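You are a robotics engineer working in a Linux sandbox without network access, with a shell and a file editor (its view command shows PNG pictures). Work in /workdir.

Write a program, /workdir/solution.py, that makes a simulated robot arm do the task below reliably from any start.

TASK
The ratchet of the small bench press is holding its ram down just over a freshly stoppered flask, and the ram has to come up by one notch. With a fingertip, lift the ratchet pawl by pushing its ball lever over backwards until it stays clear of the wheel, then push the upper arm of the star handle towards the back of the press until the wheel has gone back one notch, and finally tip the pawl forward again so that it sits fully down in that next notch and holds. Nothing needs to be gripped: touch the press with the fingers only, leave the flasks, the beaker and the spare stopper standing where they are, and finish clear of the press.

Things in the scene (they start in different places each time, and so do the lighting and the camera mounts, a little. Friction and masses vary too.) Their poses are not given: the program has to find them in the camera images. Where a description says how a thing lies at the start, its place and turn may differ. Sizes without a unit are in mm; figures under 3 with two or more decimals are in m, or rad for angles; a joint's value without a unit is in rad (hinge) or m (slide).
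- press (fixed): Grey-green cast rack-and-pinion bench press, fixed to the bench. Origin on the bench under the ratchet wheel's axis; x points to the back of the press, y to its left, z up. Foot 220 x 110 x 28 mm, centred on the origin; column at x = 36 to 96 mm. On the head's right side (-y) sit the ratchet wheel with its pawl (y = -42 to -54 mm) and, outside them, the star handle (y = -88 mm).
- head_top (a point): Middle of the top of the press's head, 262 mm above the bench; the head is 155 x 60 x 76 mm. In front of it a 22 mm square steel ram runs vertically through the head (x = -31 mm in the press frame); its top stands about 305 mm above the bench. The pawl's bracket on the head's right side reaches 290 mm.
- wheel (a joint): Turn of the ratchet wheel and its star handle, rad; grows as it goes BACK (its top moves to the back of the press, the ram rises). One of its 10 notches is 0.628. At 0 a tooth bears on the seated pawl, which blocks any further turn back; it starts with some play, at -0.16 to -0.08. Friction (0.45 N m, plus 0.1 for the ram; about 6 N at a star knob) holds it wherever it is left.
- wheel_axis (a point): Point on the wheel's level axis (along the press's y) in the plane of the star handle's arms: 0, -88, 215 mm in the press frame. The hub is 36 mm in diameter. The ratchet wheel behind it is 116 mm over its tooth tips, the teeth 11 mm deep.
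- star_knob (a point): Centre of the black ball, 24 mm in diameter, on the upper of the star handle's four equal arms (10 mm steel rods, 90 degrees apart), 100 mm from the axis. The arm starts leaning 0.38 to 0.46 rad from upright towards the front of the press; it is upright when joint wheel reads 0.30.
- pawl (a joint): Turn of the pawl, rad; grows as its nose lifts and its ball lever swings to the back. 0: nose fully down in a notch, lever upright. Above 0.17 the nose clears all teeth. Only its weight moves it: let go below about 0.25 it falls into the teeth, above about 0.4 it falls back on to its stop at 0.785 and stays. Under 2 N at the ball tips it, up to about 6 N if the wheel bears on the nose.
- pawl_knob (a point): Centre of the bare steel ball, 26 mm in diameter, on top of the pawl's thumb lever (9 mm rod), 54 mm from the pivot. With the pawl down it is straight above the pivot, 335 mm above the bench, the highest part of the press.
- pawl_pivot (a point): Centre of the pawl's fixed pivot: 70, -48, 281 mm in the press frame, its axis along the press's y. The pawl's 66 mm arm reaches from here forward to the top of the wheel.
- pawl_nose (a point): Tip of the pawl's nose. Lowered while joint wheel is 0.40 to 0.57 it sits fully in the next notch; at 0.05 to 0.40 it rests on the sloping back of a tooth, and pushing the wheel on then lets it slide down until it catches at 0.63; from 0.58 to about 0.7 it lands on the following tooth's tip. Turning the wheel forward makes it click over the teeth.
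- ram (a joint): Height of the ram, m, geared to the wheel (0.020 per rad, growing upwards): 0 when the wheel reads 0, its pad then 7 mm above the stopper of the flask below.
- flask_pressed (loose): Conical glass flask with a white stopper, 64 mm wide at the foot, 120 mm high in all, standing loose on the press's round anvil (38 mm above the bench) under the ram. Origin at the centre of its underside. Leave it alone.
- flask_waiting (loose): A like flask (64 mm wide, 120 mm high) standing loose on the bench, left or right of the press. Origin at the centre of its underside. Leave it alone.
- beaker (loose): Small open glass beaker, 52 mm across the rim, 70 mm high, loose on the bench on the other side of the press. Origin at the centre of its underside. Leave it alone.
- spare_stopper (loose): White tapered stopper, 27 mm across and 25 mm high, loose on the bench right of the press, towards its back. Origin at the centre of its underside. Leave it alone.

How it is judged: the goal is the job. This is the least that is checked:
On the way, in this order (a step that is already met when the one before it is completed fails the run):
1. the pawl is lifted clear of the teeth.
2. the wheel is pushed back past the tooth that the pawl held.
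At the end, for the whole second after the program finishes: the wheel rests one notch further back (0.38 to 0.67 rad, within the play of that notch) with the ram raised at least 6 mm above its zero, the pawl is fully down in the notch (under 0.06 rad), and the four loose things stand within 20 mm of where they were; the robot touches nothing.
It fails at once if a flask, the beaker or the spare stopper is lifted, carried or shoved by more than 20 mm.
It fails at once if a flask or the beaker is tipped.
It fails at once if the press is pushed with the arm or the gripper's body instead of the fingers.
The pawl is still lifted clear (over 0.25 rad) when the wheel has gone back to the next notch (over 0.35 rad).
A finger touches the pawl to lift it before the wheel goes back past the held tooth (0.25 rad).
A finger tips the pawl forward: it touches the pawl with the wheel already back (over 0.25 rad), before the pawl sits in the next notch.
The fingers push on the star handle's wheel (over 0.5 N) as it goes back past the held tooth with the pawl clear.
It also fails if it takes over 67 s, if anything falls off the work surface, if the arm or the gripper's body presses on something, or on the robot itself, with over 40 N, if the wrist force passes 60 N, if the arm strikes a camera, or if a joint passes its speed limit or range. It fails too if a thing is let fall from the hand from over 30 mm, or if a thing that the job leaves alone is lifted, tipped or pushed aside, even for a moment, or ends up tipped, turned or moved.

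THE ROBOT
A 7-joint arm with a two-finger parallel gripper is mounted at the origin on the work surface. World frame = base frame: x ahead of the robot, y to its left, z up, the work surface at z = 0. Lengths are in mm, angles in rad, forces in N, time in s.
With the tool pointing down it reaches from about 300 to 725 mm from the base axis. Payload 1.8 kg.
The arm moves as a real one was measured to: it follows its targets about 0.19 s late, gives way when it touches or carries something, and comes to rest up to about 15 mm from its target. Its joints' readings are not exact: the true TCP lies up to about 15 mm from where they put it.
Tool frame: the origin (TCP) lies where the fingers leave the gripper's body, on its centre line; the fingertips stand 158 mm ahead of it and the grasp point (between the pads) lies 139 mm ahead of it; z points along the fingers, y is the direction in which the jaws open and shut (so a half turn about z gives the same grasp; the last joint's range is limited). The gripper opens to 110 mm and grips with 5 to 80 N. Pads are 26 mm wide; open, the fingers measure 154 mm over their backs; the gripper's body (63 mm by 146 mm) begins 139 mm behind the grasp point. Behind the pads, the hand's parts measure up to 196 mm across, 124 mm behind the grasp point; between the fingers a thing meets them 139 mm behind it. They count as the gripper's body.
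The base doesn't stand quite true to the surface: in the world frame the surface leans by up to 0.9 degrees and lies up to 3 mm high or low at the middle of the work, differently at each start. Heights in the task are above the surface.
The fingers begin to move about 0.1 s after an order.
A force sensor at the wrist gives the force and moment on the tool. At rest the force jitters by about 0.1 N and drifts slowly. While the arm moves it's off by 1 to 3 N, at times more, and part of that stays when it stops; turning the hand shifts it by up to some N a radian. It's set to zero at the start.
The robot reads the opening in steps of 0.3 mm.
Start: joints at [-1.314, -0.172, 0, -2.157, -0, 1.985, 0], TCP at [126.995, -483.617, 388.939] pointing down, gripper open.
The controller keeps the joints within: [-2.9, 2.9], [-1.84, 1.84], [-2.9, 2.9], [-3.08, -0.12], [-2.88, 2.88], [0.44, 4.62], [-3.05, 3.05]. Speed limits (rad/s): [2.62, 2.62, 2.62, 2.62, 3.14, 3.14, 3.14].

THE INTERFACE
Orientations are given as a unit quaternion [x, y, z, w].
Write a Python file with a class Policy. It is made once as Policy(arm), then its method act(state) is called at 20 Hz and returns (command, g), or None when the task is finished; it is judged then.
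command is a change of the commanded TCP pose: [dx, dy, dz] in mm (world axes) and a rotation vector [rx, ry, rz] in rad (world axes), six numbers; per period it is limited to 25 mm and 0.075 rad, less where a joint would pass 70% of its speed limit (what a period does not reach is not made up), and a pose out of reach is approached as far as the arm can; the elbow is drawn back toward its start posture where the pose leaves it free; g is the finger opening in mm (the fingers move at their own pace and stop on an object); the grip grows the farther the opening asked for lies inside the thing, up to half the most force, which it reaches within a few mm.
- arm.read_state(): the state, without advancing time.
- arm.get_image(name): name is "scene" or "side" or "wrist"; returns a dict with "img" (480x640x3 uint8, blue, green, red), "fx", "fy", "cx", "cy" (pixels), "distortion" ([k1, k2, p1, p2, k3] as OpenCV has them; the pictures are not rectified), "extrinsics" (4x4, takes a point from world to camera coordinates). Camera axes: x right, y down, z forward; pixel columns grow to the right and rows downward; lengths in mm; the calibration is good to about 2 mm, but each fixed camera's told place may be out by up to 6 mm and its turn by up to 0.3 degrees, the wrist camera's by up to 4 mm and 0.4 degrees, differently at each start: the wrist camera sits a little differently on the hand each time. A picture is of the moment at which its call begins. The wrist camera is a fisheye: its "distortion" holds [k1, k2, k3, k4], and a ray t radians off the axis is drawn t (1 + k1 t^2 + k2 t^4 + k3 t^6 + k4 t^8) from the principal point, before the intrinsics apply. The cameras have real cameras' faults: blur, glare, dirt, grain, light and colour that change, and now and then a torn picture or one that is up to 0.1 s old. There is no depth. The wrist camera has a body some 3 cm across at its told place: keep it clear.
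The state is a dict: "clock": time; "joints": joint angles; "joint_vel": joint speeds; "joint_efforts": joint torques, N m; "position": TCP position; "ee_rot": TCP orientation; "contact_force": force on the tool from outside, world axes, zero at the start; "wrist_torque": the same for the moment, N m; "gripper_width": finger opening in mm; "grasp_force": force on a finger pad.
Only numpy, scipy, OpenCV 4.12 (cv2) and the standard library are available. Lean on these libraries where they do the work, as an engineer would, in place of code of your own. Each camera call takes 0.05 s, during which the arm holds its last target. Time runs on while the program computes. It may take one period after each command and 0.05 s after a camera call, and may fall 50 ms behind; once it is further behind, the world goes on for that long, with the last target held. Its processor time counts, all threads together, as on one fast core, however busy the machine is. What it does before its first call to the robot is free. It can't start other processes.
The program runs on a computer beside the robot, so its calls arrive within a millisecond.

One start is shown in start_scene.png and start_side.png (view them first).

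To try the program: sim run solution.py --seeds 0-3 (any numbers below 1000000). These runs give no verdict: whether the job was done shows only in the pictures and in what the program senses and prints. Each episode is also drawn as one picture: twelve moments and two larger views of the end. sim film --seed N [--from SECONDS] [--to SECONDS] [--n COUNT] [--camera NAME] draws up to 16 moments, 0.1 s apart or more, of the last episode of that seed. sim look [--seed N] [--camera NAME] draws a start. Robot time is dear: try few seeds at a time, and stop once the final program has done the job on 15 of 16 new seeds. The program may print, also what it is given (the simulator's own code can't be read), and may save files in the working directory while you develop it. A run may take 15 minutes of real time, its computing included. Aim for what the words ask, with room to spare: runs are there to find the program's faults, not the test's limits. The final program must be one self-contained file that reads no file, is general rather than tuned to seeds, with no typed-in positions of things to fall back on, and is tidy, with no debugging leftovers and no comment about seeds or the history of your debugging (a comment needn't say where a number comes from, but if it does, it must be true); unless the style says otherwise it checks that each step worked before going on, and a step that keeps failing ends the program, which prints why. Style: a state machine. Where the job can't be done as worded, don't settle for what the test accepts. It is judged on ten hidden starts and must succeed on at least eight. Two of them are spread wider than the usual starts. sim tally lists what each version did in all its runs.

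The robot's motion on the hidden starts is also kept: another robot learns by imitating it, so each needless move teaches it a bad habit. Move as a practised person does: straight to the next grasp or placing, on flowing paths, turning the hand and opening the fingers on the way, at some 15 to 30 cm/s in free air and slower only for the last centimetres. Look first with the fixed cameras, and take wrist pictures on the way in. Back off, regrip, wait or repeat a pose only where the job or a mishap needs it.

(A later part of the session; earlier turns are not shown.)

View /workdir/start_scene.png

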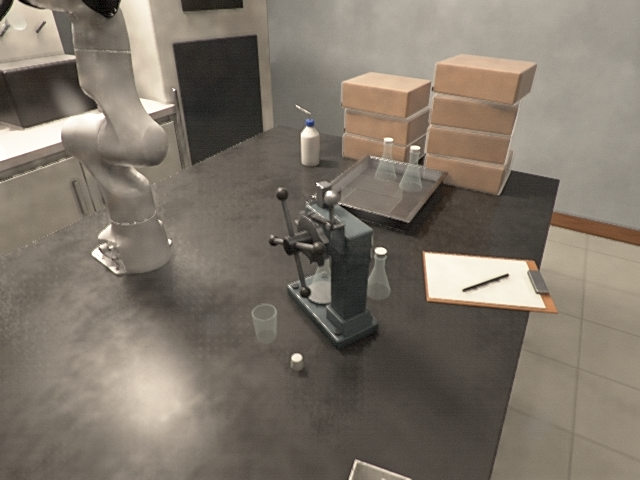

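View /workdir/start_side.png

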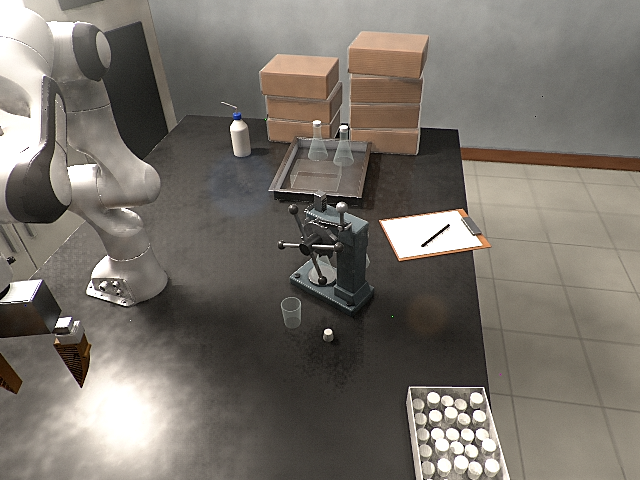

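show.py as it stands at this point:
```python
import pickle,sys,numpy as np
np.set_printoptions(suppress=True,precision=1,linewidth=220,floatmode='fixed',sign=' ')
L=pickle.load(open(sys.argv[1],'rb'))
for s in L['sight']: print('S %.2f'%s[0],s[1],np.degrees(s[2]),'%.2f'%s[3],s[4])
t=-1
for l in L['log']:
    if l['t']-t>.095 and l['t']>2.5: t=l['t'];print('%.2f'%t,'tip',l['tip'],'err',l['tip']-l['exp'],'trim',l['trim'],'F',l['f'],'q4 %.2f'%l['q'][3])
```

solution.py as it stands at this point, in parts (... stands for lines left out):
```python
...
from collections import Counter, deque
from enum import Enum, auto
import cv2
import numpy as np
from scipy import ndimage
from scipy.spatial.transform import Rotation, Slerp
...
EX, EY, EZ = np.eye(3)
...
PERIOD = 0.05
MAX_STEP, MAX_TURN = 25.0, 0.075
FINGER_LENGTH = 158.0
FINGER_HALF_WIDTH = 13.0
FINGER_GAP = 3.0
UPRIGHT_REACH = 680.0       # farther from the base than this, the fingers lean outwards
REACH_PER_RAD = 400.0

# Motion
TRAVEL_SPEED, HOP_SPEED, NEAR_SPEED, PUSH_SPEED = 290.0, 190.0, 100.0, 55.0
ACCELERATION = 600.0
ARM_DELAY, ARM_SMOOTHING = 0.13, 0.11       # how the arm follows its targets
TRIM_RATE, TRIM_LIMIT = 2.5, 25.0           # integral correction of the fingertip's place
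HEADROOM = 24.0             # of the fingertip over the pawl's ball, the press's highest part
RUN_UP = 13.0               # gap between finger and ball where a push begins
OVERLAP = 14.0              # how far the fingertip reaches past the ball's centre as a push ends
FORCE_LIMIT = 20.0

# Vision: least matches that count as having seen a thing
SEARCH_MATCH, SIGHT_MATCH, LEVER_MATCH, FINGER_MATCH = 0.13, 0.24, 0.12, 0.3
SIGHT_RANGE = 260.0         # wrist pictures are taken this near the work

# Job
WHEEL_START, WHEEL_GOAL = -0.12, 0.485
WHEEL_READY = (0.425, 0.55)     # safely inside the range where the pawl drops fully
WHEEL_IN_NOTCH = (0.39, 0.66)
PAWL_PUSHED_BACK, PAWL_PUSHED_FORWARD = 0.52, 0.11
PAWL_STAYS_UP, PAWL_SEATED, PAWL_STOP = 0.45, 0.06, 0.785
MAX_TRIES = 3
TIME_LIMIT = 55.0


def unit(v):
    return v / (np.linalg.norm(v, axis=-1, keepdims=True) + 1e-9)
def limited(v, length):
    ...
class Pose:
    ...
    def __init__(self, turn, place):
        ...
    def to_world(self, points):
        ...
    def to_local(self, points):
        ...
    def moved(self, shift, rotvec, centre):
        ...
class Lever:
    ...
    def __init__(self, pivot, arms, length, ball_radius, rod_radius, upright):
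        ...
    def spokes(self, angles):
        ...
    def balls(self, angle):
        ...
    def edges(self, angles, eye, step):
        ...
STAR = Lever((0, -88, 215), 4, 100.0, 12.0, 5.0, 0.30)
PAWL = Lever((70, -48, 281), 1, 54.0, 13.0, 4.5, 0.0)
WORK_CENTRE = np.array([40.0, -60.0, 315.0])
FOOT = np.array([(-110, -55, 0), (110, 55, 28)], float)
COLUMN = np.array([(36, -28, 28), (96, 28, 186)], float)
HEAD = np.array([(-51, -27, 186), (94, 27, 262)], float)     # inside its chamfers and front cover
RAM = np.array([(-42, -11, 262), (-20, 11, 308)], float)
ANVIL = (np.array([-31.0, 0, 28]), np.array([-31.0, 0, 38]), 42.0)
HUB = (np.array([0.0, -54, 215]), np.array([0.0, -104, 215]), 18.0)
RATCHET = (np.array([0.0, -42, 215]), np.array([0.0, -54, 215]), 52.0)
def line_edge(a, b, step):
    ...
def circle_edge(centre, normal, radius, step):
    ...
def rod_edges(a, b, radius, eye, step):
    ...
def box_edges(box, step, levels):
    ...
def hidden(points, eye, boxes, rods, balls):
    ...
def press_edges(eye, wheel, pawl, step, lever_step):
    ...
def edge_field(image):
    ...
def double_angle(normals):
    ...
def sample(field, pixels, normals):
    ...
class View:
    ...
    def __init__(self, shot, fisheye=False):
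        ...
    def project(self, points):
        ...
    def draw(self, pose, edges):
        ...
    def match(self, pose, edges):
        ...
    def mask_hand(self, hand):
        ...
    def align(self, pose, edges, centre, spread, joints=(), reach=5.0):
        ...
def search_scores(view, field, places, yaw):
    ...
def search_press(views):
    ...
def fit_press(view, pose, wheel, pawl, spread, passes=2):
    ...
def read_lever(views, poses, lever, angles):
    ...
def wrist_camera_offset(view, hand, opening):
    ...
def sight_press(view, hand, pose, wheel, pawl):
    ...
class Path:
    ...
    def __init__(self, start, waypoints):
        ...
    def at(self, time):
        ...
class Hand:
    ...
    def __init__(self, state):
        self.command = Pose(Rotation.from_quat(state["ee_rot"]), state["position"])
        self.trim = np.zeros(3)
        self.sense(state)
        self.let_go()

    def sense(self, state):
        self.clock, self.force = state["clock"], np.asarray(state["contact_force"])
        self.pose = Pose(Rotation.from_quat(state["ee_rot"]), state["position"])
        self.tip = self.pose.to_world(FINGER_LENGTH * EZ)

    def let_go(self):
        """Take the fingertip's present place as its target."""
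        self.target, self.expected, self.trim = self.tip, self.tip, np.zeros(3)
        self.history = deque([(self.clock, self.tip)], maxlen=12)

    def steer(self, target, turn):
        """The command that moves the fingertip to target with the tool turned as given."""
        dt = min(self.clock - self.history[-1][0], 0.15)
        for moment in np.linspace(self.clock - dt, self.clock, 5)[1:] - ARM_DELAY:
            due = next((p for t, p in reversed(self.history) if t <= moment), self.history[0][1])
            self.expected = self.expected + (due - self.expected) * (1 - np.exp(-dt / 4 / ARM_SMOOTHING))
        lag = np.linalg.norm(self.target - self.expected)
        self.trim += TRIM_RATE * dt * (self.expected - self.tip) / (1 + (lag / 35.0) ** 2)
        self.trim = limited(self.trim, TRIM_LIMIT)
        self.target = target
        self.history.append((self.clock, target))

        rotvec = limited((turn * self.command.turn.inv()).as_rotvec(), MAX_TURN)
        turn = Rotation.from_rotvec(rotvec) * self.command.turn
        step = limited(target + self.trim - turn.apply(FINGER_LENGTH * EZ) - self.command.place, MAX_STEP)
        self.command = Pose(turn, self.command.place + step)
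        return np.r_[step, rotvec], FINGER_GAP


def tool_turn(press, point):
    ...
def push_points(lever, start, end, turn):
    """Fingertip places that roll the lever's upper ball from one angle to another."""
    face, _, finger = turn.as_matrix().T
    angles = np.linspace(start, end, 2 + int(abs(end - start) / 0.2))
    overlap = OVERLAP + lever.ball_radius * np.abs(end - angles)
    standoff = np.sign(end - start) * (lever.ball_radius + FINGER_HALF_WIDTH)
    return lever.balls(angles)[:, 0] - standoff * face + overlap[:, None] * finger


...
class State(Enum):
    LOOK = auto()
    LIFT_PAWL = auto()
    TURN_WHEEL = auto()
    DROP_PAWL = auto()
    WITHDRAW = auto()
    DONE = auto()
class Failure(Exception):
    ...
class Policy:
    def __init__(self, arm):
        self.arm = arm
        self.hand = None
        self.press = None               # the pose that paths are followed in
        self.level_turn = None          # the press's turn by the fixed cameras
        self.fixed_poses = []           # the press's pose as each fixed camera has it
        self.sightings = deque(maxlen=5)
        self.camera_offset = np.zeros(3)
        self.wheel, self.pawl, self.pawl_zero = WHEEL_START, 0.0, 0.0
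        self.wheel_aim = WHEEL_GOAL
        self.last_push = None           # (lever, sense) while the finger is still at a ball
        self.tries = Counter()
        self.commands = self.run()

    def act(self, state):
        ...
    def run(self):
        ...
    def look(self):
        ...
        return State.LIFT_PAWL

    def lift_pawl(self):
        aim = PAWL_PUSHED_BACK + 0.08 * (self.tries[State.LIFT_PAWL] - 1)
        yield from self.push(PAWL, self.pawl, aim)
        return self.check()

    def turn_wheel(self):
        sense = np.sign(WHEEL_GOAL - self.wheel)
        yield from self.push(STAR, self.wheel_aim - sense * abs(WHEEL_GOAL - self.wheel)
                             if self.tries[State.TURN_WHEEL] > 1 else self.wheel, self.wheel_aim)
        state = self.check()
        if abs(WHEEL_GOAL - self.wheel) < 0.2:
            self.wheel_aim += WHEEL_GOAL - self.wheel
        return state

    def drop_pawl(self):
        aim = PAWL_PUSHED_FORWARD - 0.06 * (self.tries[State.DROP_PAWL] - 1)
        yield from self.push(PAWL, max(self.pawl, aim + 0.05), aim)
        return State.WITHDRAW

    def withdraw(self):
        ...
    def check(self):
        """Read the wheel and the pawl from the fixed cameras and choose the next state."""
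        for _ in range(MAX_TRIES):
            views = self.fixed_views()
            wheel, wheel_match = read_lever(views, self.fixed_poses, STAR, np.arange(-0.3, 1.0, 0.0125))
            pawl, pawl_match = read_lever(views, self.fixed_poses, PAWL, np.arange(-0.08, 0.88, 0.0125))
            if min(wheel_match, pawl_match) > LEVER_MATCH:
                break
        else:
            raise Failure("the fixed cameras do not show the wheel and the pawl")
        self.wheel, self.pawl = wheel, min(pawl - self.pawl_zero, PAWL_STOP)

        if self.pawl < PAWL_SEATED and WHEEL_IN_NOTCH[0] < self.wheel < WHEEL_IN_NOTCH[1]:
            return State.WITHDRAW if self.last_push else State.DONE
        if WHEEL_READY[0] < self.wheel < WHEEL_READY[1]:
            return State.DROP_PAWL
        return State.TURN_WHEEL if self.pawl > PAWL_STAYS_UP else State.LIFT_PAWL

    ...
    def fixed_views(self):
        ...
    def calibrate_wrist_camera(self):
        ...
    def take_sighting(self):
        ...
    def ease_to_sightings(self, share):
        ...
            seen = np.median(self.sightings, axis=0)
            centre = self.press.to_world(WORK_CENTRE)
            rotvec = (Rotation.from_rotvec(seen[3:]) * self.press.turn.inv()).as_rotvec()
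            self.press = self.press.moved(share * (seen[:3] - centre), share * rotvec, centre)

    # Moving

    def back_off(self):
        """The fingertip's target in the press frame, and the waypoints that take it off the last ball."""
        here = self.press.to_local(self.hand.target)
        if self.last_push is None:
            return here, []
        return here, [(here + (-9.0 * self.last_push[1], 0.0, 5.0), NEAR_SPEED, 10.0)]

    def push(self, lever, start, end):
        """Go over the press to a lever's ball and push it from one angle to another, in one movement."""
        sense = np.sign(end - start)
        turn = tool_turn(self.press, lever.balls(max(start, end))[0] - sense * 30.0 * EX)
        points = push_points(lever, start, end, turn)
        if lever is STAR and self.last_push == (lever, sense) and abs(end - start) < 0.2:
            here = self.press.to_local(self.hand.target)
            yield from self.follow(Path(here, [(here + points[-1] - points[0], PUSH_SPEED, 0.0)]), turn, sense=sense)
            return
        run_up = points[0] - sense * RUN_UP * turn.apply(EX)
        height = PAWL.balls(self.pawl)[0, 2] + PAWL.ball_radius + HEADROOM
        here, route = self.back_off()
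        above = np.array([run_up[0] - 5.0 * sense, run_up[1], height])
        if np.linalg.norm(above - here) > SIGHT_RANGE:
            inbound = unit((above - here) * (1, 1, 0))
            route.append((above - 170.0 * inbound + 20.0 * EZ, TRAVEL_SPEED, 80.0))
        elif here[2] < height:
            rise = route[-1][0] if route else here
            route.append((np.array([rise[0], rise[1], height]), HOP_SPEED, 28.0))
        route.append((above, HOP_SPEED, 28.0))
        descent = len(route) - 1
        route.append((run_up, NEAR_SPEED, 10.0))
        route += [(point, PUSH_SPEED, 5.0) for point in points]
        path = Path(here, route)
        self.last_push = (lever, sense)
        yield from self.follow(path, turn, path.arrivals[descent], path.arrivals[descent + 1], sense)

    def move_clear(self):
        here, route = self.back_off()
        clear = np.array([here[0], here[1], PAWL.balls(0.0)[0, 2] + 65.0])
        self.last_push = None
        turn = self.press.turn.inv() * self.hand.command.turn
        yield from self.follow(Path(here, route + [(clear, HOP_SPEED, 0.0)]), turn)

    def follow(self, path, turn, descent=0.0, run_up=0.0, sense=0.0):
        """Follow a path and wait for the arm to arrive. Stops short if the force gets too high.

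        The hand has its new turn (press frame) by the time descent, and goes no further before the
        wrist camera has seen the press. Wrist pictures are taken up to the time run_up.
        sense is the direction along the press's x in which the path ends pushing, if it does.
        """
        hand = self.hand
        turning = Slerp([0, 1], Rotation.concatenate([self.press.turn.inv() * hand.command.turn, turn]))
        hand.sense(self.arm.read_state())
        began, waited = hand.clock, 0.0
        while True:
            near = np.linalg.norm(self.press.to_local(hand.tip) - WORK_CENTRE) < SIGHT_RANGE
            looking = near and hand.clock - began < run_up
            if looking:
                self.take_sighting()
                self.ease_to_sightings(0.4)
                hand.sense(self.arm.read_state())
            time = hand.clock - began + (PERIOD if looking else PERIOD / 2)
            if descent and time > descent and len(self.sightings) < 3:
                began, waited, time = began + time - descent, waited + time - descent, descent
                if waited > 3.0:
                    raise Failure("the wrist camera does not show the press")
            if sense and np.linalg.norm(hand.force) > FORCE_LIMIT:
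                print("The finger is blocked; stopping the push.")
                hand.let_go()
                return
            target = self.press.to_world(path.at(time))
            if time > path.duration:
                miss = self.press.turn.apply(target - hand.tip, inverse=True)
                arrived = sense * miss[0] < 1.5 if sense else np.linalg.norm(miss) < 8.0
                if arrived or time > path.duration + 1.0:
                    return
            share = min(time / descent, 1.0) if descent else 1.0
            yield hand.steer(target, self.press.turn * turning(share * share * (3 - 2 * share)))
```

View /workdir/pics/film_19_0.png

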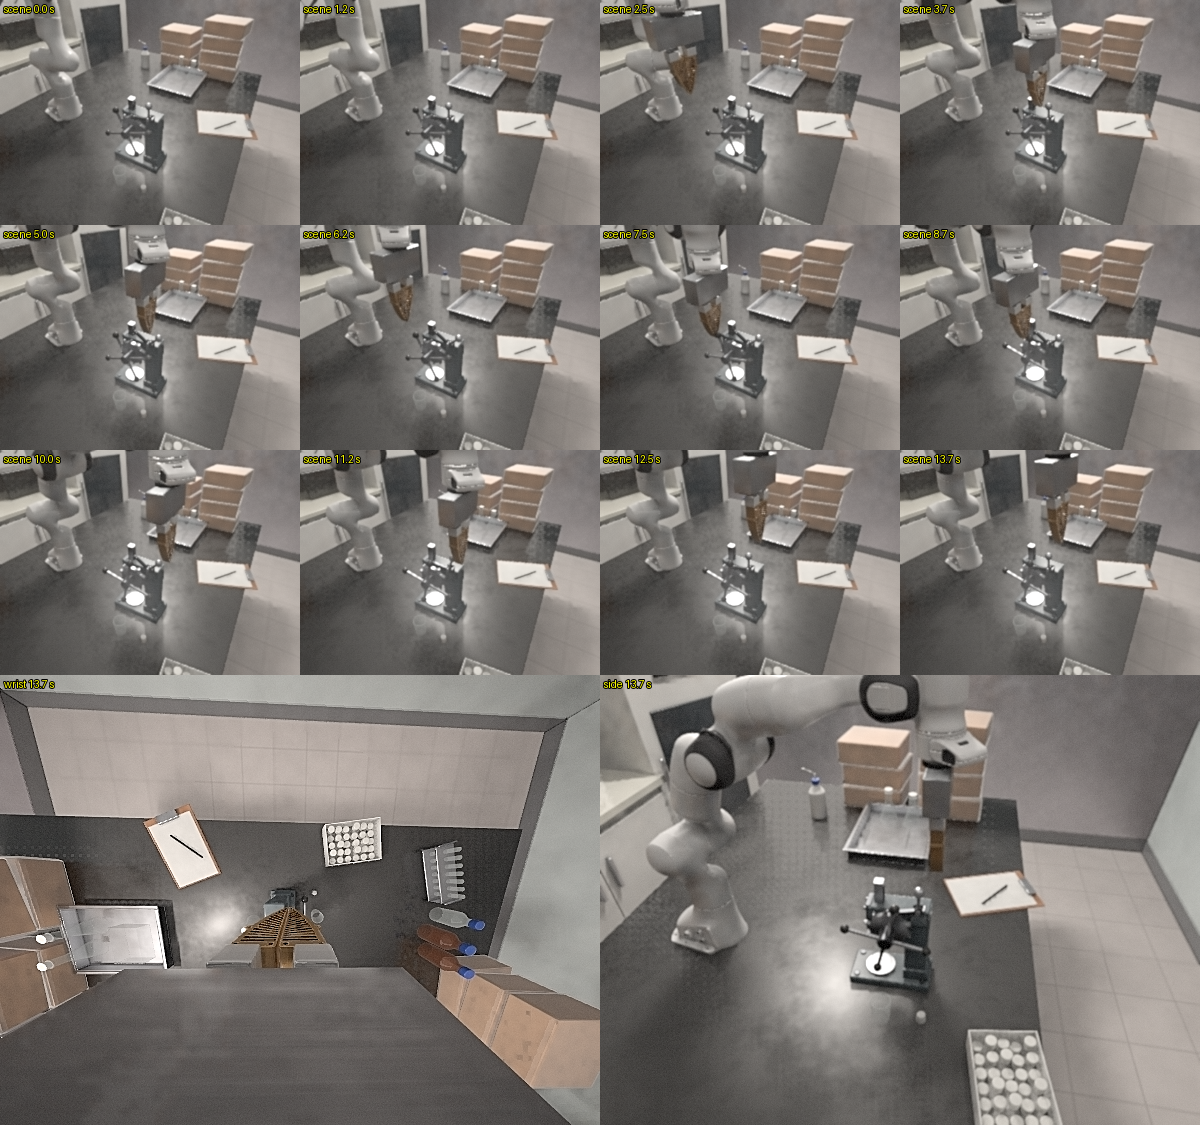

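```bash
cd /workdir; cat > ident.py <<'E'
import pickle,glob,numpy as np,cv2
from scipy.spatial.transform import Rotation as Ro
from scipy.optimize import least_squares
from scipy import signal
D=[]
for f in glob.glob('data/run_*'):
    L=pickle.load(open(f,'rb'))['log'];D.append((np.array([l['t'] for l in L]),np.array([l['wcmd'] for l in L]),np.array([l['wtip'] for l in L])))
def sim(p,t,c):
    T=np.arange(t[0],t[-1]+.01,.005);u=c[np.clip(np.searchsorted(t,T,'right')-1,0,None)]-c[0]
    b,a=signal.bilinear([1],[p[2]**2,p[1],1],200);y=signal.lfilter(b,a,u,axis=0)
    return np.column_stack([np.interp(t-p[0],T,y[:,k]) for k in range(3)])+c[0]
def res(p,fr=True):
    o=[]
    for t,c,x in D:
        y=sim(p,t,c);v=np.gradient(y,t,axis=0);m=(t>3)&~((t>7.1)&(t<8.7))
        o.append((y-x-(p[3:6]*np.tanh(v/p[9])+p[6:9] if fr else 0))[m].ravel())
    return np.concatenate(o)
r=least_squares(res,[.1,.12,.05,2,2,2,0,0,0,15]);print(r.x.round(3),r.fun.reshape(-1,3).std(0))
t,c,x=D[0];e=sim(r.x,t,c)-x;v=np.gradient(x,t,axis=0)
im=np.full((900,1500,3),255,np.uint8)
for k in range(3):
    for y,col in((e[:,k]*10,(0,0,255)),(v[:,k]*.6,(255,0,0)),(0*t,(0,0,0))):
        cv2.polylines(im,[np.c_[t*120,150+300*k-y].astype(np.int32)],0,col)
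cv2.imwrite('pics/i.png',im)
E
python3 ident.py
```

View /workdir/pics/i.png

```text
[ 1.6500000e-01  4.5100000e-01  1.8500000e-01 -5.5692000e+03
 -7.9104750e+03 -6.6640680e+03  3.3630000e+00  2.1980000e+00
  2.1180000e+00  1.6417783e+04] [4.81755733 3.05014121 2.63365625]
```

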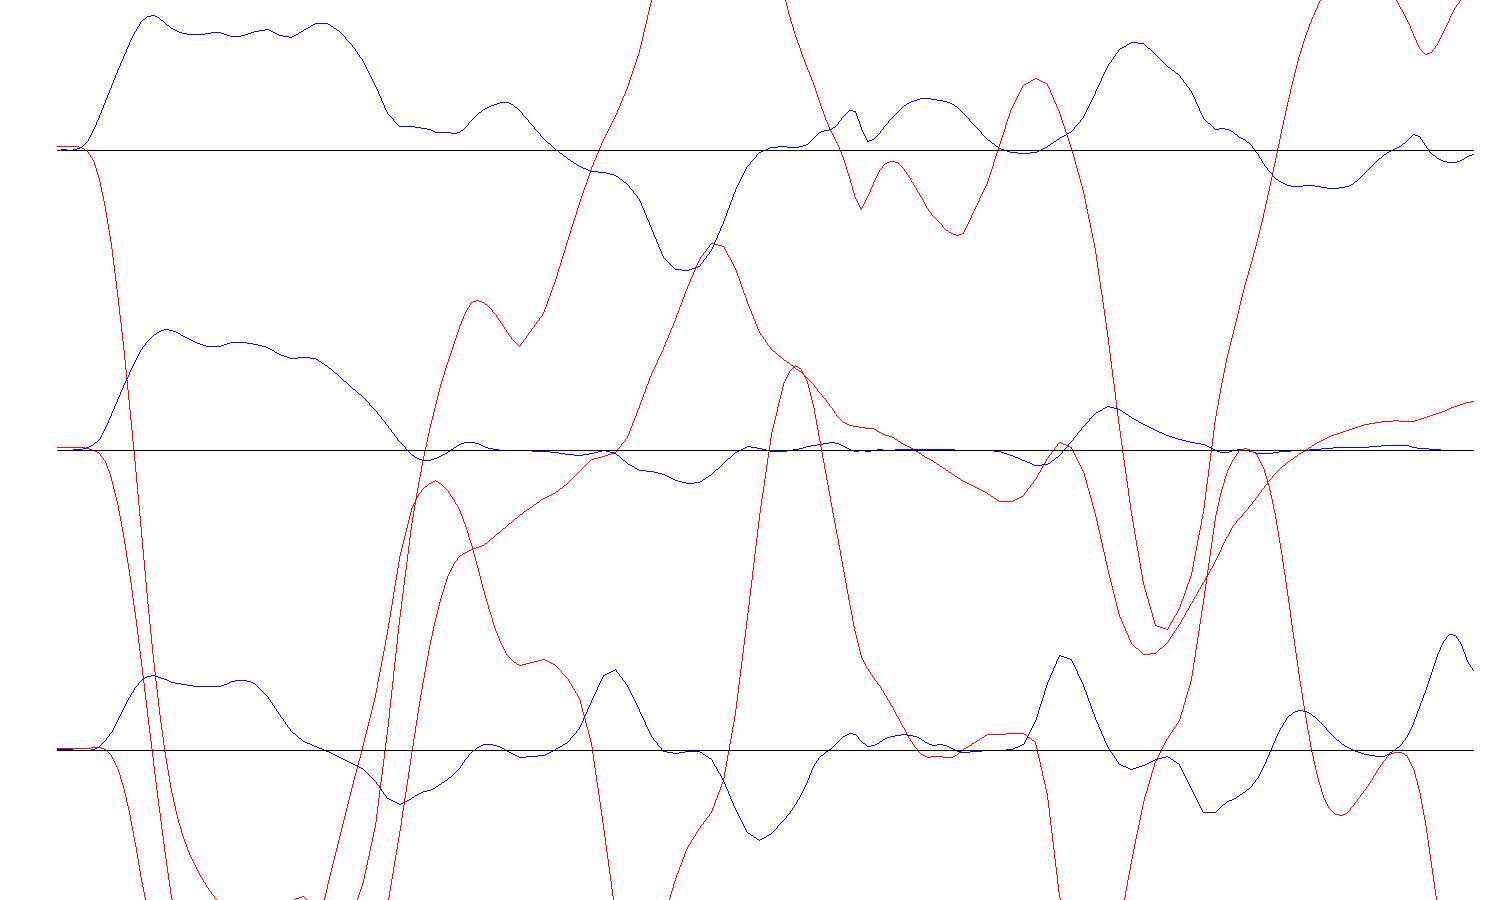

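```bash
cd /workdir; sed -i 's/v\/p\[9\]/v\/12/; s/0,0,0,15\]/0,0,0]/' ident.py; python3 ident.py
```

View /workdir/pics/i.png

```text
[ 0.1    0.153  0.088  1.374 -3.34  -1.5    3.483  1.433  2.479] [4.94627476 4.02751515 3.06845272]
```

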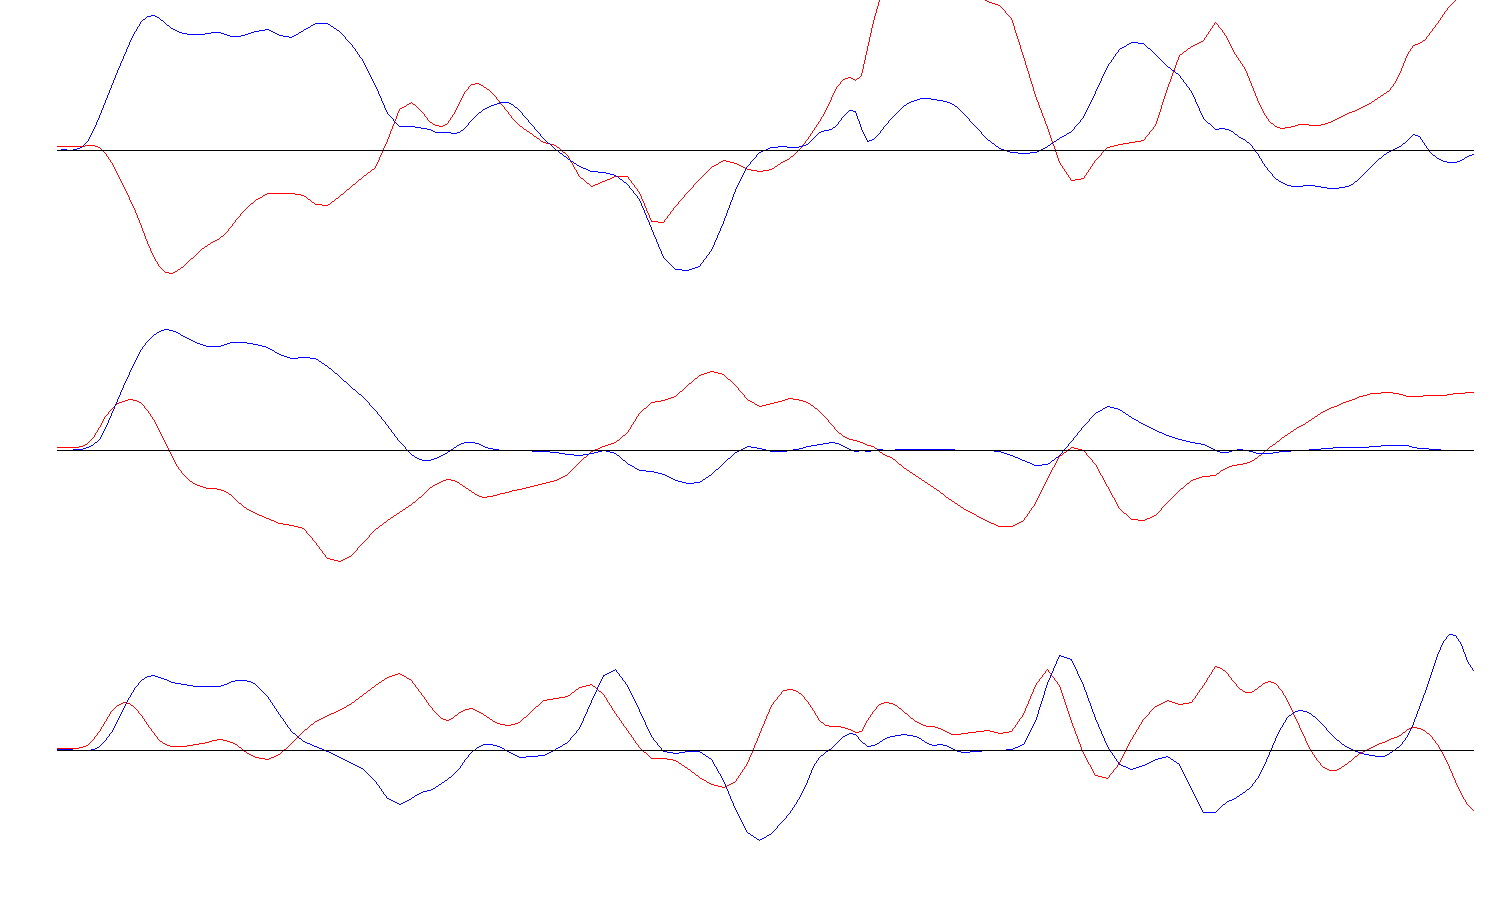

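```bash
cd /workdir; cat > ed.py <<'E'
s=open('solution.py').read()
def rep(a,b):
    global s
    assert s.count(a)==1,a
    s=s.replace(a,b)
def between(a,b,new):
    global s
    i=s.index(a);j=s.index(b,i);s=s[:i]+new+s[j:]
def save(): open('solution.py','w').write(s)
E
python3 - <<'E'
exec(open('ed.py').read())
between("TRAVEL_SPEED, HOP","HEADROOM =",'''TRAVEL_SPEED, HOP_SPEED, NEAR_SPEED, PUSH_SPEED, LAST_SPEED = 290.0, 200.0, 110.0, 60.0, 28.0
ACCELERATION = 600.0
ARM_DELAY, ARM_SMOOTHING = 0.10, 0.075      # the arm follows as a delay and two first-order lags
TRIM_TIME, TRIM_LIMIT = 0.10, 35.0          # correction for what that model leaves out
''')
between('''    def let_go(self):''','''        rotvec = limited(''','''    def let_go(self):
        """Take the fingertip's present place as its target, so that it stops pressing."""
        self.target, self.trim = self.tip, np.zeros(3)
        self.halfway, self.expected = self.tip, self.tip
        self.sent = deque([(self.clock, self.tip)], maxlen=8)

    def steer(self, target, turn):
        """The command that moves the fingertip to target with the tool turned as given."""
        dt = self.clock - self.sent[-1][0]
        share = 1 - np.exp(-dt / 10 / ARM_SMOOTHING)
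        for moment in self.clock - ARM_DELAY - dt * np.linspace(0.95, 0.05, 10):
            due = next((p for t, p in reversed(self.sent) if t <= moment), self.sent[0][1])
            self.halfway = self.halfway + share * (due - self.halfway)
            self.expected = self.expected + share * (self.halfway - self.expected)
        self.trim += (1 - np.exp(-dt / TRIM_TIME)) * (limited(self.expected - self.tip, TRIM_LIMIT) - self.trim)
        self.target = target

''')
rep('''        self.command = Pose(turn, self.command.place + step)
''','''        self.command = Pose(turn, self.command.place + step)
        self.sent.append((self.clock, self.command.to_world(FINGER_LENGTH * EZ)))
''')
rep('''        self.trim = np.zeros(3)
        self.sense(state)''','''        self.sense(state)''')
between("    def turn_wheel(self)","    def drop_pawl",'''    def turn_wheel(self):
        yield from self.push(STAR, self.wheel + self.wheel_slack, WHEEL_GOAL + self.wheel_slack)
        state = self.check()
        if abs(WHEEL_GOAL - self.wheel) < NUDGE:
            self.wheel_slack += WHEEL_GOAL - self.wheel
        return state

''')
rep("        self.wheel_aim = WHEEL_GOAL\n","        self.wheel_slack = 0.02         # by how much the wheel stays behind the finger\n")
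rep("WHEEL_IN_NOTCH = (0.39, 0.66)\n","WHEEL_IN_NOTCH = (0.39, 0.66)\nNUDGE = 0.2                     # a smaller shortfall is made up without lifting the finger\n")
rep("        self.wheel, self.pawl = wheel, min(pawl - self.pawl_zero, PAWL_STOP)\n","        pawl -= self.pawl_zero\n        self.wheel, self.pawl = wheel, PAWL_STOP if pawl > PAWL_STAYS_UP else pawl\n")
between("    def push(self","    def move_clear",'''    def push(self, lever, start, end):
        """Go over the press to a lever's ball and push it from one angle to another, in one movement."""
        sense = np.sign(end - start)
        turn = tool_turn(self.press, lever.balls(max(start, end))[0] - sense * 30.0 * EX)
        points = push_points(lever, start, end, turn)
        last_leg = [(points[-1], LAST_SPEED, 0.0)]
        here = self.press.to_local(self.hand.target)
        if lever is STAR and self.last_push == (lever, sense) and abs(end - start) < NUDGE:
            yield from self.follow(Path(here, last_leg), turn, sense=sense)
        else:
            run_up = points[0] - sense * RUN_UP * turn.apply(EX)
            route = self.way_over(here, run_up - 5.0 * sense * EX)
            descent = len(route) - 1
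            route += [(run_up, NEAR_SPEED, 10.0)] + [(point, PUSH_SPEED, 5.0) for point in points[:-1]]
            path = Path(here, route + last_leg)
            yield from self.follow(path, turn, path.arrivals[descent], path.arrivals[descent + 1], sense)
        self.last_push = (lever, sense)
        self.hand.let_go()
        yield self.hand.steer(self.hand.tip, self.hand.command.turn)

    def way_over(self, here, point):
        """Waypoints that lead from here, over the top of the press, to above a point."""
        height = PAWL.balls(self.pawl)[0, 2] + PAWL.ball_radius + HEADROOM
        above = np.array([point[0], point[1], height])
        route = self.back_off(here)
        if np.linalg.norm(above - here) > SIGHT_RANGE:
            inbound = unit((above - here) * (1, 1, 0))
            route.append((above - 170.0 * inbound + 20.0 * EZ, TRAVEL_SPEED, 80.0))
        elif here[2] < height - 2.0:
            x, y, _ = route[-1][0] if route else here
            route.append((np.array([x, y, height]), HOP_SPEED, 28.0))
        return route + [(above, HOP_SPEED, 28.0)]

''')
between("    def back_off(self)","    def push(self",'''    def back_off(self, here):
        """The waypoints that take the fingertip off the ball it last pushed."""
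        if self.last_push is None:
            return []
        return [(here + (-11.0 * self.last_push[1], 0.0, 5.0), NEAR_SPEED, 10.0)]

''')
between("    def move_clear","    def follow",'''    def move_clear(self):
        here = self.press.to_local(self.hand.target)
        clear = np.array([here[0], here[1], PAWL.balls(0.0)[0, 2] + 65.0])
        path = Path(here, self.back_off(here) + [(clear, HOP_SPEED, 0.0)])
        self.last_push = None
        yield from self.follow(path, self.press.turn.inv() * self.hand.command.turn)

''')
rep('''                hand.let_go()
                return''','''                return''')
rep('''    angles = np.linspace(start, end, 2 + int(abs(end - start) / 0.2))
''','''    angles = np.linspace(start, end, 2 + int(abs(end - start) * lever.length / 10.0))
''')
save()
E
sed -i "s/'err',l\['tip'\]-l\['exp'\]/'tgt',l['tgt']/; s/^for s in L\['sight'\]: print/for s in L['sight'][:int(sys.argv[2])]: print/" show.py
cat > summ.py <<'E'
import pickle,sys,glob,os,numpy as np
np.set_printoptions(suppress=True,precision=1,linewidth=220,floatmode='fixed',sign=' ')
for f in sorted(glob.glob('data/run_*'),key=os.path.getmtime)[-int(sys.argv[1]):]:
    L=pickle.load(open(f,'rb'));g=L['log'];t=np.array([l['t'] for l in g]);p=np.array([l['tip'] for l in g]);q=np.array([l['q'] for l in g])
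    ch=[s[1]['clock'] for s in L['shots'] if s[0]=='scene'][1:]
    o=''
    for k,(c,y,x0,x1) in enumerate(zip(ch,(-48,-88,-48),(42,-66,99),(80,5,136))):
        m=(t<c)&(t>c-(1.2,1.7,2.4)[k])&(p[:,0]>x0)&(p[:,0]<x1)&(p[:,2]<326)
        if m.any(): o+=' | dy %4.1f %4.1f xend %5.1f z %3.0f %3.0f'%(p[m,1].min()-y,p[m,1].max()-y,p[m,0].max() if k<2 else p[(t>c-2)&(p[:,2]<335),0].min(),p[m,2].min(),p[m,2].max())
    S=L['sight'];m=np.array([s[3] for s in S]);C=np.array([s[1] for s in S])[m>.24]
    print(f[9:-4].ljust(9),o,'| q4max %.2f'%q[:,3].max(),'match %.2f %.2f'%(m[m>0].min(),np.median(m[m>0])),'std',C.std(0),'dev',np.abs(C-np.median(C,0)).max(0))
E
cat solution.py dev_tail.py > dev.py; sim run dev.py --seeds 0-3 | grep -v 'drawn\|printed'; python3 summ.py 4; python3 show.py data/run_543* 0
```

```text
seed 0: ran (13.57 s, 0.47 s of it while the program computed)
  peaks (forces smoothed over 0.04 s; joint_speed as a share of its limit): {'wrist_N': 8.89, 'joint_speed': 0.35}
      read 0.05 pawl [0.   0.44]
      read 4.58 star [-0.1   0.41]
      read 4.58 pawl [0.82 0.21]
      read 8.03 star [0.5  0.38]
      read 8.03 pawl [0.79 0.38]
      read 12.22 star [0.5  0.38]
      read 12.22 pawl [-0.01  0.43]
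    Done: wheel at 0.50 rad, pawl at -0.01 rad.
    data/run_543_-70.pkl yaw 1.0 r 561.0 cam [ 2.14 -0.93  1.15] {'LOOK': 1, 'LIFT_PAWL': 1, 'TURN_WHEEL': 1, 'DROP_PAWL': 1, 'WITHDRAW': 1} t 12.175
seed 1: ran (14.26 s, 0.41 s of it while the program computed)
  peaks (forces smoothed over 0.04 s; joint_speed as a share of its limit): {'wrist_N': 7.17, 'joint_speed': 0.3}
      read 0.05 pawl [0.   0.44]
      read 5.11 star [-0.15  0.35]
      read 5.11 pawl [0.52 0.17]
      read 8.71 star [0.45 0.42]
      read 8.71 pawl [0.79 0.31]
      read 12.91 star [0.46 0.44]
      read 12.91 pawl [0.01 0.43]
    Done: wheel at 0.46 rad, pawl at 0.01 rad.
    data/run_445_155.pkl yaw 40.0 r 480.0 cam [0.58 2.68 0.54] {'LOOK': 1, 'LIFT_PAWL': 1, 'TURN_WHEEL': 1, 'DROP_PAWL': 1, 'WITHDRAW': 1} t 12.8583
seed 2: ran (14.26 s, 0.76 s of it while the program computed)
  peaks (forces smoothed over 0.04 s; joint_speed as a share of its limit): {'wrist_N': 7.15, 'joint_speed': 0.35}
      read 0.05 pawl [-0.01  0.31]
      read 5.1 star [-0.11  0.41]
      read 5.1 pawl [0.77 0.23]
      read 8.65 star [0.49 0.43]
      read 8.65 pawl [0.79 0.38]
      read 12.85 star [0.5  0.42]
      read 12.85 pawl [-0.01  0.3 ]
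    Done: wheel at 0.50 rad, pawl at 0.00 rad.
    data/run_502_55.pkl yaw 7.0 r 513.0 cam [ 3.86 -0.61 -0.94] {'LOOK': 1, 'LIFT_PAWL': 1, 'TURN_WHEEL': 1, 'DROP_PAWL': 1, 'WITHDRAW': 1} t 12.8
seed 3: ran (26.65 s, 0.6 s of it while the program computed)
  peaks (forces smoothed over 0.04 s; joint_speed as a share of its limit): {'wrist_N': 9.48, 'joint_speed': 0.36}
      read 0.05 pawl [0.   0.52]
      read 4.67 star [-0.15  0.43]
      read 4.67 pawl [0.81 0.37]
      read 8.28 star [0.53 0.38]
      read 8.28 pawl [0.81 0.38]
      read 12.43 star [0.61 0.38]
      read 12.43 pawl [0.14 0.49]
      read 14.28 star [0.61 0.39]
      read 14.28 pawl [0.43 0.25]
      read 16.18 star [0.6  0.38]
      read 16.18 pawl [0.81 0.31]
      read 19.18 star [0.61 0.38]
      read 19.18 pawl [0.81 0.39]
      read 21.23 star [0.46 0.39]
      read 21.23 pawl [0.81 0.38]
      read 25.18 star [0.46 0.41]
      read 25.18 pawl [-0.01  0.5 ]
    Done: wheel at 0.46 rad, pawl at -0.01 rad.
    data/run_605_-106.pkl yaw -8.0 r 622.0 cam [0.64 0.33 1.52] {'LOOK': 1, 'LIFT_PAWL': 3, 'TURN_WHEEL': 3, 'DROP_PAWL': 2, 'WITHDRAW': 2} t 25.125
4 run
502_55     | dy -1.0 -0.2 xend  70.1 z 313 317 | dy  2.9  3.2 xend  -5.1 z 289 300 | dy -6.2 -1.6 xend  99.5 z 303 324 | q4max -1.27 match 0.32 0.50 std [ 1.2  1.3  1.4] dev [ 4.0  3.0  4.6]
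543_-70    | dy -0.7  0.3 xend  70.8 z 314 317 | dy  2.7  3.2 xend  -5.8 z 292 302 | dy -3.2 -2.3 xend  95.3 z 310 321 | q4max -1.02 match 0.31 0.53 std [ 1.7  1.0  1.6] dev [ 9.8  3.4  3.5]
445_155    | dy -0.4  1.9 xend  70.0 z 313 316 | dy  1.7  1.8 xend  -6.1 z 289 301 | dy -4.7 -0.4 xend  99.3 z 302 324 | q4max -1.37 match 0.40 0.47 std [ 1.1  1.0  1.7] dev [ 2.9  2.8  4.0]
605_-106   | dy -1.5  0.2 xend  70.5 z 314 318 | dy  1.6  2.4 xend  -4.8 z 291 302 | dy -2.5 -2.1 xend  37.5 z 319 325 | q4max -0.78 match 0.28 0.45 std [ 3.0  0.8  2.0] dev [ 9.0  2.0  5.7]
2.58 tip [-122.2 -157.4  374.7] tgt [ -49.7 -109.2  383.4] trim [-4.1 -6.7  0.2] F [-3.4 -1.4  0.5] q4 -1.88
2.67 tip [-104.3 -139.5  374.9] tgt [-34.0 -96.4 381.1] trim [-4.1 -6.8  1.4] F [-2.8 -1.1 -0.6] q4 -1.84
2.77 tip [ -83.9 -122.3  375.3] tgt [-18.5 -84.0 378.7] trim [-4.5 -8.0  2.4] F [-2.0 -0.5 -1.8] q4 -1.80
2.88 tip [ -62.9 -106.8  376.2] tgt [ -3.1 -71.5 376.4] trim [-4.7 -9.4  3.1] F [-2.5 -1.7 -0.2] q4 -1.76
2.98 tip [-42.6 -92.6 376.7] tgt [ 10.8 -60.3 373.6] trim [ -4.2 -10.2   3.5] F [-2.2 -1.2  0.2] q4 -1.71
3.08 tip [-24.1 -80.2 376.0] tgt [ 20.1 -53.2 367.1] trim [ -3.4 -10.3   3.9] F [-2.3  0.1  0.7] q4 -1.66
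3.17 tip [ -7.9 -69.5 374.0] tgt [ 26.0 -49.1 356.5] trim [-2.6 -9.9  4.4] F [-2.5 -0.9 -0.4] q4 -1.61
3.27 tip [  5.2 -61.3 369.5] tgt [ 28.5 -48.0 343.2] trim [-1.9 -9.0  5.0] F [-1.6 -0.8  1.1] q4 -1.57
3.38 tip [ 12.9 -55.5 360.9] tgt [ 29.4 -48.0 332.2] trim [-0.0 -8.1  5.7] F [-2.4 -1.5  0.4] q4 -1.55
3.48 tip [ 17.1 -52.2 349.7] tgt [ 30.4 -48.0 321.6] trim [ 2.3 -7.2  6.3] F [-2.7 -0.6 -0.5] q4 -1.54
3.58 tip [ 21.5 -50.9 339.7] tgt [ 32.9 -48.0 315.6] trim [ 3.3 -6.4  6.1] F [-2.5 -1.4 -0.3] q4 -1.54
3.67 tip [ 26.4 -50.8 331.6] tgt [ 37.7 -48.0 314.2] trim [ 3.0 -5.6  5.4] F [-3.1 -1.5 -0.3] q4 -1.54
3.77 tip [ 30.6 -50.7 324.7] tgt [ 43.9 -48.0 314.4] trim [ 2.6 -4.8  4.4] F [-2.4 -1.7  0.1] q4 -1.54
3.88 tip [ 33.9 -50.2 319.2] tgt [ 49.8 -48.0 315.1] trim [ 2.9 -4.3  4.1] F [-2.2 -1.3 -0.0] q4 -1.54
3.98 tip [ 36.9 -49.0 315.7] tgt [ 55.8 -48.0 315.6] trim [ 4.4 -4.2  4.5] F [-2.9 -1.4 -0.5] q4 -1.53
4.08 tip [ 41.7 -48.0 315.2] tgt [ 61.8 -48.0 315.4] trim [ 5.9 -4.5  4.5] F [-2.8 -1.3  0.1] q4 -1.52
4.17 tip [ 49.2 -47.8 316.4] tgt [ 67.2 -48.0 314.6] trim [ 6.1 -4.7  3.9] F [-2.9 -1.7  0.0] q4 -1.49
4.28 tip [ 57.9 -48.1 317.3] tgt [ 69.9 -48.0 314.0] trim [ 5.2 -4.5  3.1] F [-2.3 -1.3  0.7] q4 -1.47
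4.38 tip [ 65.7 -48.4 316.5] tgt [ 70.8 -48.0 313.9] trim [ 3.9 -4.3  2.7] F [-2.9 -0.6  0.2] q4 -1.44
4.47 tip [ 70.8 -48.7 314.3] tgt [ 70.8 -48.7 314.3] trim [ 0.0  0.0  0.0] F [-2.0 -0.7 -0.4] q4 -1.42
4.67 tip [ 73.0 -48.9 310.7] tgt [ 68.0 -48.7 315.6] trim [-1.9  0.3  2.8] F [-2.5 -1.5 -0.3] q4 -1.42
4.78 tip [ 73.2 -47.7 310.5] tgt [ 61.7 -48.7 319.4] trim [-2.3 -0.4  3.2] F [-2.8 -1.4  0.1] q4 -1.41
4.88 tip [ 73.3 -48.1 312.6] tgt [ 59.8 -48.7 326.9] trim [-3.5 -0.8  4.1] F [-2.2 -1.2 -0.6] q4 -1.41
4.97 tip [ 71.5 -49.9 316.2] tgt [ 59.7 -48.7 339.7] trim [-5.4 -0.1  4.9] F [-2.1 -1.5 -0.8] q4 -1.41
5.08 tip [ 68.0 -52.2 321.9] tgt [ 56.7 -49.6 349.8] trim [-6.6  1.3  5.1] F [-1.9 -2.0 -1.5] q4 -1.41
5.17 tip [ 63.0 -53.1 330.5] tgt [ 49.5 -51.6 355.1] trim [-6.0  2.6  5.3] F [-2.7 -2.7 -1.1] q4 -1.41
5.28 tip [ 58.0 -53.1 341.0] tgt [ 36.5 -55.2 356.2] trim [-4.9  3.4  4.9] F [-2.3 -1.9 -0.0] q4 -1.41
5.38 tip [ 52.6 -53.4 350.6] tgt [ 18.2 -60.4 356.2] trim [-4.3  4.1  3.6] F [-2.5 -0.5  0.2] q4 -1.40
5.47 tip [ 46.7 -54.5 357.2] tgt [ -1.0 -65.8 356.2] trim [-5.6  4.4  1.5] F [-1.9 -0.7  1.1] q4 -1.40
5.58 tip [ 36.1 -57.1 358.8] tgt [-20.3 -71.2 356.2] trim [-7.5  4.6  0.1] F [-1.3 -0.9  1.2] q4 -1.42
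5.67 tip [ 18.8 -61.1 357.6] tgt [-39.5 -76.6 356.2] trim [-8.0  4.7 -0.2] F [-0.5 -0.8  0.9] q4 -1.47
5.78 tip [ -2.3 -66.7 356.2] tgt [-57.3 -81.6 356.0] trim [-7.0  5.2 -0.4] F [-1.7 -1.9  0.2] q4 -1.52
5.88 tip [-23.9 -73.2 356.3] tgt [-69.1 -85.0 352.4] trim [-5.6  6.3 -1.0] F [-1.9 -2.1  0.7] q4 -1.59
5.97 tip [-44.3 -79.2 357.3] tgt [-75.8 -87.0 344.6] trim [-3.8  7.4 -2.0] F [-2.5 -2.1  1.0] q4 -1.65
6.08 tip [-60.6 -83.3 357.6] tgt [-78.2 -88.0 332.0] trim [-2.1  7.9 -3.2] F [-3.5 -1.0  1.3] q4 -1.71
6.17 tip [-71.0 -84.7 353.9] tgt [-77.5 -88.0 320.5] trim [-1.0  7.4 -3.9] F [-4.1 -1.7  2.2] q4 -1.76
6.28 tip [-75.2 -84.5 344.4] tgt [-76.7 -88.0 309.6] trim [-0.9  6.3 -3.7] F [-4.3 -1.2  1.0] q4 -1.81
6.38 tip [-76.0 -84.1 330.8] tgt [-75.9 -88.0 298.6] trim [-1.1  5.1 -1.8] F [-2.7 -1.2  0.0] q4 -1.86
6.47 tip [-75.7 -84.5 315.9] tgt [-74.7 -88.0 290.1] trim [-1.3  4.4  1.2] F [-3.2 -0.9  0.0] q4 -1.90
6.58 tip [-76.2 -85.3 302.6] tgt [-71.5 -88.0 287.3] trim [-1.1  4.0  3.5] F [-3.3 -1.4 -0.6] q4 -1.96
6.67 tip [-76.8 -86.4 293.2] tgt [-64.9 -88.0 287.0] trim [-0.4  3.8  4.9] F [-2.5 -1.3 -0.7] q4 -1.98
6.78 tip [-76.5 -87.2 289.4] tgt [-59.1 -88.0 288.3] trim [ 1.1  3.8  5.0] F [-3.2 -1.5 -0.9] q4 -1.99
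6.88 tip [-73.9 -87.2 289.2] tgt [-53.6 -88.0 290.8] trim [ 3.0  3.5  4.1] F [-2.8 -1.4  0.2] q4 -1.99
6.97 tip [-70.1 -86.1 290.2] tgt [-48.0 -88.0 292.9] trim [ 5.4  2.7  3.2] F [-3.2 -1.1  0.1] q4 -1.98
7.08 tip [-63.8 -85.2 292.1] tgt [-42.3 -88.0 294.8] trim [ 7.1  1.7  2.4] F [-3.1 -1.0  0.4] q4 -1.97
7.17 tip [-58.9 -84.8 292.8] tgt [-36.5 -88.0 296.4] trim [ 8.7  0.7  2.2] F [-9.4 -0.5  2.1] q4 -1.95
7.28 tip [-57.5 -85.3 293.8] tgt [-30.6 -88.0 297.6] trim [ 13.2   0.0   2.5] F [-8.5  0.1 -0.4] q4 -1.93
7.38 tip [-53.0 -85.2 295.4] tgt [-24.7 -88.0 298.5] trim [17.1 -0.8  2.5] F [-8.7  0.6  1.0] q4 -1.90
7.47 tip [-45.2 -85.0 297.7] tgt [-18.7 -88.0 299.0] trim [19.5 -1.6  1.9] F [-10.4   0.1   3.5] q4 -1.87
7.58 tip [-35.6 -85.1 300.3] tgt [-12.7 -88.0 299.1] trim [20.4 -2.5  0.8] F [-9.2  0.4  3.1] q4 -1.84
7.67 tip [-25.5 -85.0 301.8] tgt [ -8.0 -88.0 299.0] trim [20.1 -3.4 -0.4] F [-9.7  0.2  4.2] q4 -1.80
7.78 tip [-16.0 -85.0 301.9] tgt [ -5.5 -88.0 298.9] trim [19.0 -4.2 -1.2] F [-8.5  0.6  4.3] q4 -1.77
7.88 tip [ -8.4 -85.2 300.6] tgt [ -4.6 -88.0 298.9] trim [17.5 -5.0 -1.3] F [-7.5  1.1  4.1] q4 -1.75
8.12 tip [ -3.9 -86.0 296.7] tgt [ -8.5 -85.3 300.7] trim [-1.5  0.5  2.7] F [-3.3 -1.1  0.3] q4 -1.73
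8.22 tip [ -4.0 -86.1 297.3] tgt [-14.8 -85.3 304.6] trim [-1.6  0.5  2.7] F [-2.6 -1.2  0.2] q4 -1.73
8.32 tip [ -4.7 -86.5 298.5] tgt [-16.8 -85.3 312.0] trim [-2.4  0.7  2.9] F [-2.0 -1.8  0.1] q4 -1.73
8.43 tip [ -7.0 -87.1 301.0] tgt [-16.8 -85.3 325.2] trim [-3.9  1.1  3.0] F [-2.6 -1.4 -0.4] q4 -1.74
8.53 tip [ -8.9 -88.0 306.3] tgt [-15.6 -85.1 340.4] trim [-5.8  2.0  2.7] F [-2.6 -0.8 -1.4] q4 -1.75
8.62 tip [-11.4 -88.1 314.8] tgt [-10.2 -83.9 350.0] trim [-6.7  2.7  2.7] F [-2.2 -2.6 -1.4] q4 -1.75
8.72 tip [-14.8 -86.9 326.4] tgt [ -0.3 -81.7 355.2] trim [-5.8  2.7  3.2] F [-2.1 -1.4  0.1] q4 -1.74
8.82 tip [-15.3 -85.1 339.6] tgt [ 15.7 -78.2 356.2] trim [-4.5  2.4  2.4] F [-3.6 -1.1 -1.0] q4 -1.73
8.93 tip [-11.3 -82.5 351.0] tgt [ 35.2 -74.0 356.2] trim [-2.9  1.9  0.6] F [-4.3 -1.8  1.0] q4 -1.71
9.03 tip [ -2.4 -78.8 358.2] tgt [ 54.8 -69.7 356.2] trim [-0.7  1.0 -1.5] F [-4.3 -1.8  1.3] q4 -1.68
9.12 tip [ 12.4 -74.0 360.3] tgt [ 74.3 -65.5 356.2] trim [ 1.2 -0.5 -2.8] F [-3.7 -1.6  1.2] q4 -1.64
9.22 tip [ 31.6 -68.2 358.1] tgt [ 93.9 -61.2 356.2] trim [ 2.1 -2.5 -2.4] F [-3.8 -1.4 -1.0] q4 -1.59
9.32 tip [ 52.3 -63.4 354.1] tgt [113.4 -56.9 356.2] trim [ 2.2 -4.3 -0.6] F [-2.1 -0.9 -0.4] q4 -1.53
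9.43 tip [ 71.7 -60.3 350.6] tgt [131.1 -53.1 355.9] trim [ 2.9 -5.3  1.9] F [-2.1 -0.8  0.5] q4 -1.45
9.53 tip [ 88.5 -58.5 349.2] tgt [142.6 -50.5 352.0] trim [ 5.4 -5.2  4.2] F [-2.2 -0.9 -1.1] q4 -1.37
9.62 tip [102.3 -57.2 349.9] tgt [149.1 -48.9 344.1] trim [10.0 -4.3  5.5] F [-1.2 -1.3  0.1] q4 -1.28
9.72 tip [114.4 -56.0 351.3] tgt [151.1 -48.2 331.3] trim [14.9 -3.1  5.4] F [-2.9 -1.4 -0.4] q4 -1.19
9.82 tip [126.1 -54.3 349.8] tgt [150.2 -48.2 320.0] trim [18.3 -2.1  4.4] F [-2.1 -1.2  1.1] q4 -1.11
9.93 tip [137.0 -52.2 341.8] tgt [149.2 -48.2 309.0] trim [19.4 -1.5  4.3] F [-1.5 -0.9  0.7] q4 -1.05
10.03 tip [141.3 -49.8 328.2] tgt [147.6 -48.2 301.0] trim [21.2 -1.7  6.1] F [-2.6  0.3 -1.8] q4 -1.02
10.12 tip [145.6 -49.0 315.7] tgt [143.8 -48.2 298.5] trim [21.3 -1.7  7.6] F [-1.9 -0.5 -1.3] q4 -1.02
10.22 tip [148.8 -49.2 306.7] tgt [137.3 -48.2 298.3] trim [20.1 -1.3  8.2] F [-2.8 -0.8 -0.6] q4 -1.03
10.32 tip [149.9 -49.5 301.5] tgt [132.2 -48.2 301.4] trim [18.2 -0.9  8.2] F [-1.9 -1.3 -0.4] q4 -1.05
10.43 tip [148.5 -50.1 299.5] tgt [128.1 -48.2 305.7] trim [15.3 -0.2  8.3] F [-1.7 -1.2 -0.6] q4 -1.07
10.53 tip [143.9 -50.7 301.3] tgt [123.7 -48.2 309.8] trim [ 12.9   0.7   7.8] F [-2.1 -1.5 -0.4] q4 -1.10
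10.62 tip [137.5 -51.0 306.5] tgt [118.9 -48.2 313.4] trim [ 11.7   1.6   6.4] F [-1.7 -1.8 -0.1] q4 -1.13
10.72 tip [130.7 -51.2 312.8] tgt [113.9 -48.2 316.7] trim [ 11.2   2.4   4.1] F [-1.5 -1.7  0.5] q4 -1.16
10.82 tip [124.6 -51.1 318.2] tgt [108.6 -48.2 319.4] trim [ 10.9   3.3   1.5] F [-2.1 -2.1  0.4] q4 -1.19
10.93 tip [118.0 -50.9 320.9] tgt [105.0 -48.1 321.0] trim [11.1  4.0 -0.3] F [-2.0 -1.8  0.0] q4 -1.23
11.03 tip [111.5 -50.7 321.3] tgt [103.1 -48.1 321.8] trim [11.7  4.7 -0.7] F [-2.4 -1.7  0.4] q4 -1.26
11.12 tip [106.0 -50.5 320.4] tgt [102.6 -48.1 322.1] trim [12.6  5.3 -0.2] F [-3.1 -1.5 -0.0] q4 -1.29
11.22 tip [102.1 -50.3 319.6] tgt [104.2 -50.4 320.1] trim [ 0.7 -0.0  0.1] F [-2.7 -1.1 -0.2] q4 -1.31
11.32 tip [ 99.4 -51.2 318.8] tgt [108.1 -50.4 321.9] trim [ 2.7  0.3  0.6] F [-2.7 -0.9 -0.1] q4 -1.33
11.43 tip [ 95.3 -54.3 317.8] tgt [113.4 -50.4 326.3] trim [ 6.3  2.2  1.6] F [-0.0 -0.9 -2.0] q4 -1.35
11.53 tip [ 95.8 -55.5 319.0] tgt [113.4 -50.4 334.3] trim [ 9.6  4.0  2.1] F [-2.5 -1.5 -0.6] q4 -1.35
11.62 tip [ 97.6 -55.3 321.7] tgt [111.4 -50.4 348.1] trim [ 13.7   5.2   2.9] F [-3.0 -1.8 -0.4] q4 -1.34
11.72 tip [100.0 -53.6 328.6] tgt [108.6 -50.4 367.1] trim [ 17.0   5.7   3.1] F [-2.3 -1.9 -0.3] q4 -1.32
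11.82 tip [101.0 -51.3 340.7] tgt [106.2 -50.4 383.9] trim [ 19.7   5.4   2.6] F [-3.4 -1.5 -0.7] q4 -1.27
11.93 tip [100.9 -49.7 358.0] tgt [104.6 -50.4 394.7] trim [ 22.0   4.8   1.4] F [-1.6 -1.9 -0.1] q4 -1.21
12.03 tip [100.5 -49.4 376.8] tgt [103.9 -50.4 399.4] trim [23.7  4.5 -0.8] F [-2.5 -1.7  0.1] q4 -1.13
12.12 tip [100.6 -50.0 391.6] tgt [103.8 -50.4 400.0] trim [24.8  4.6 -3.1] F [-2.3 -1.6  1.2] q4 -1.06
```

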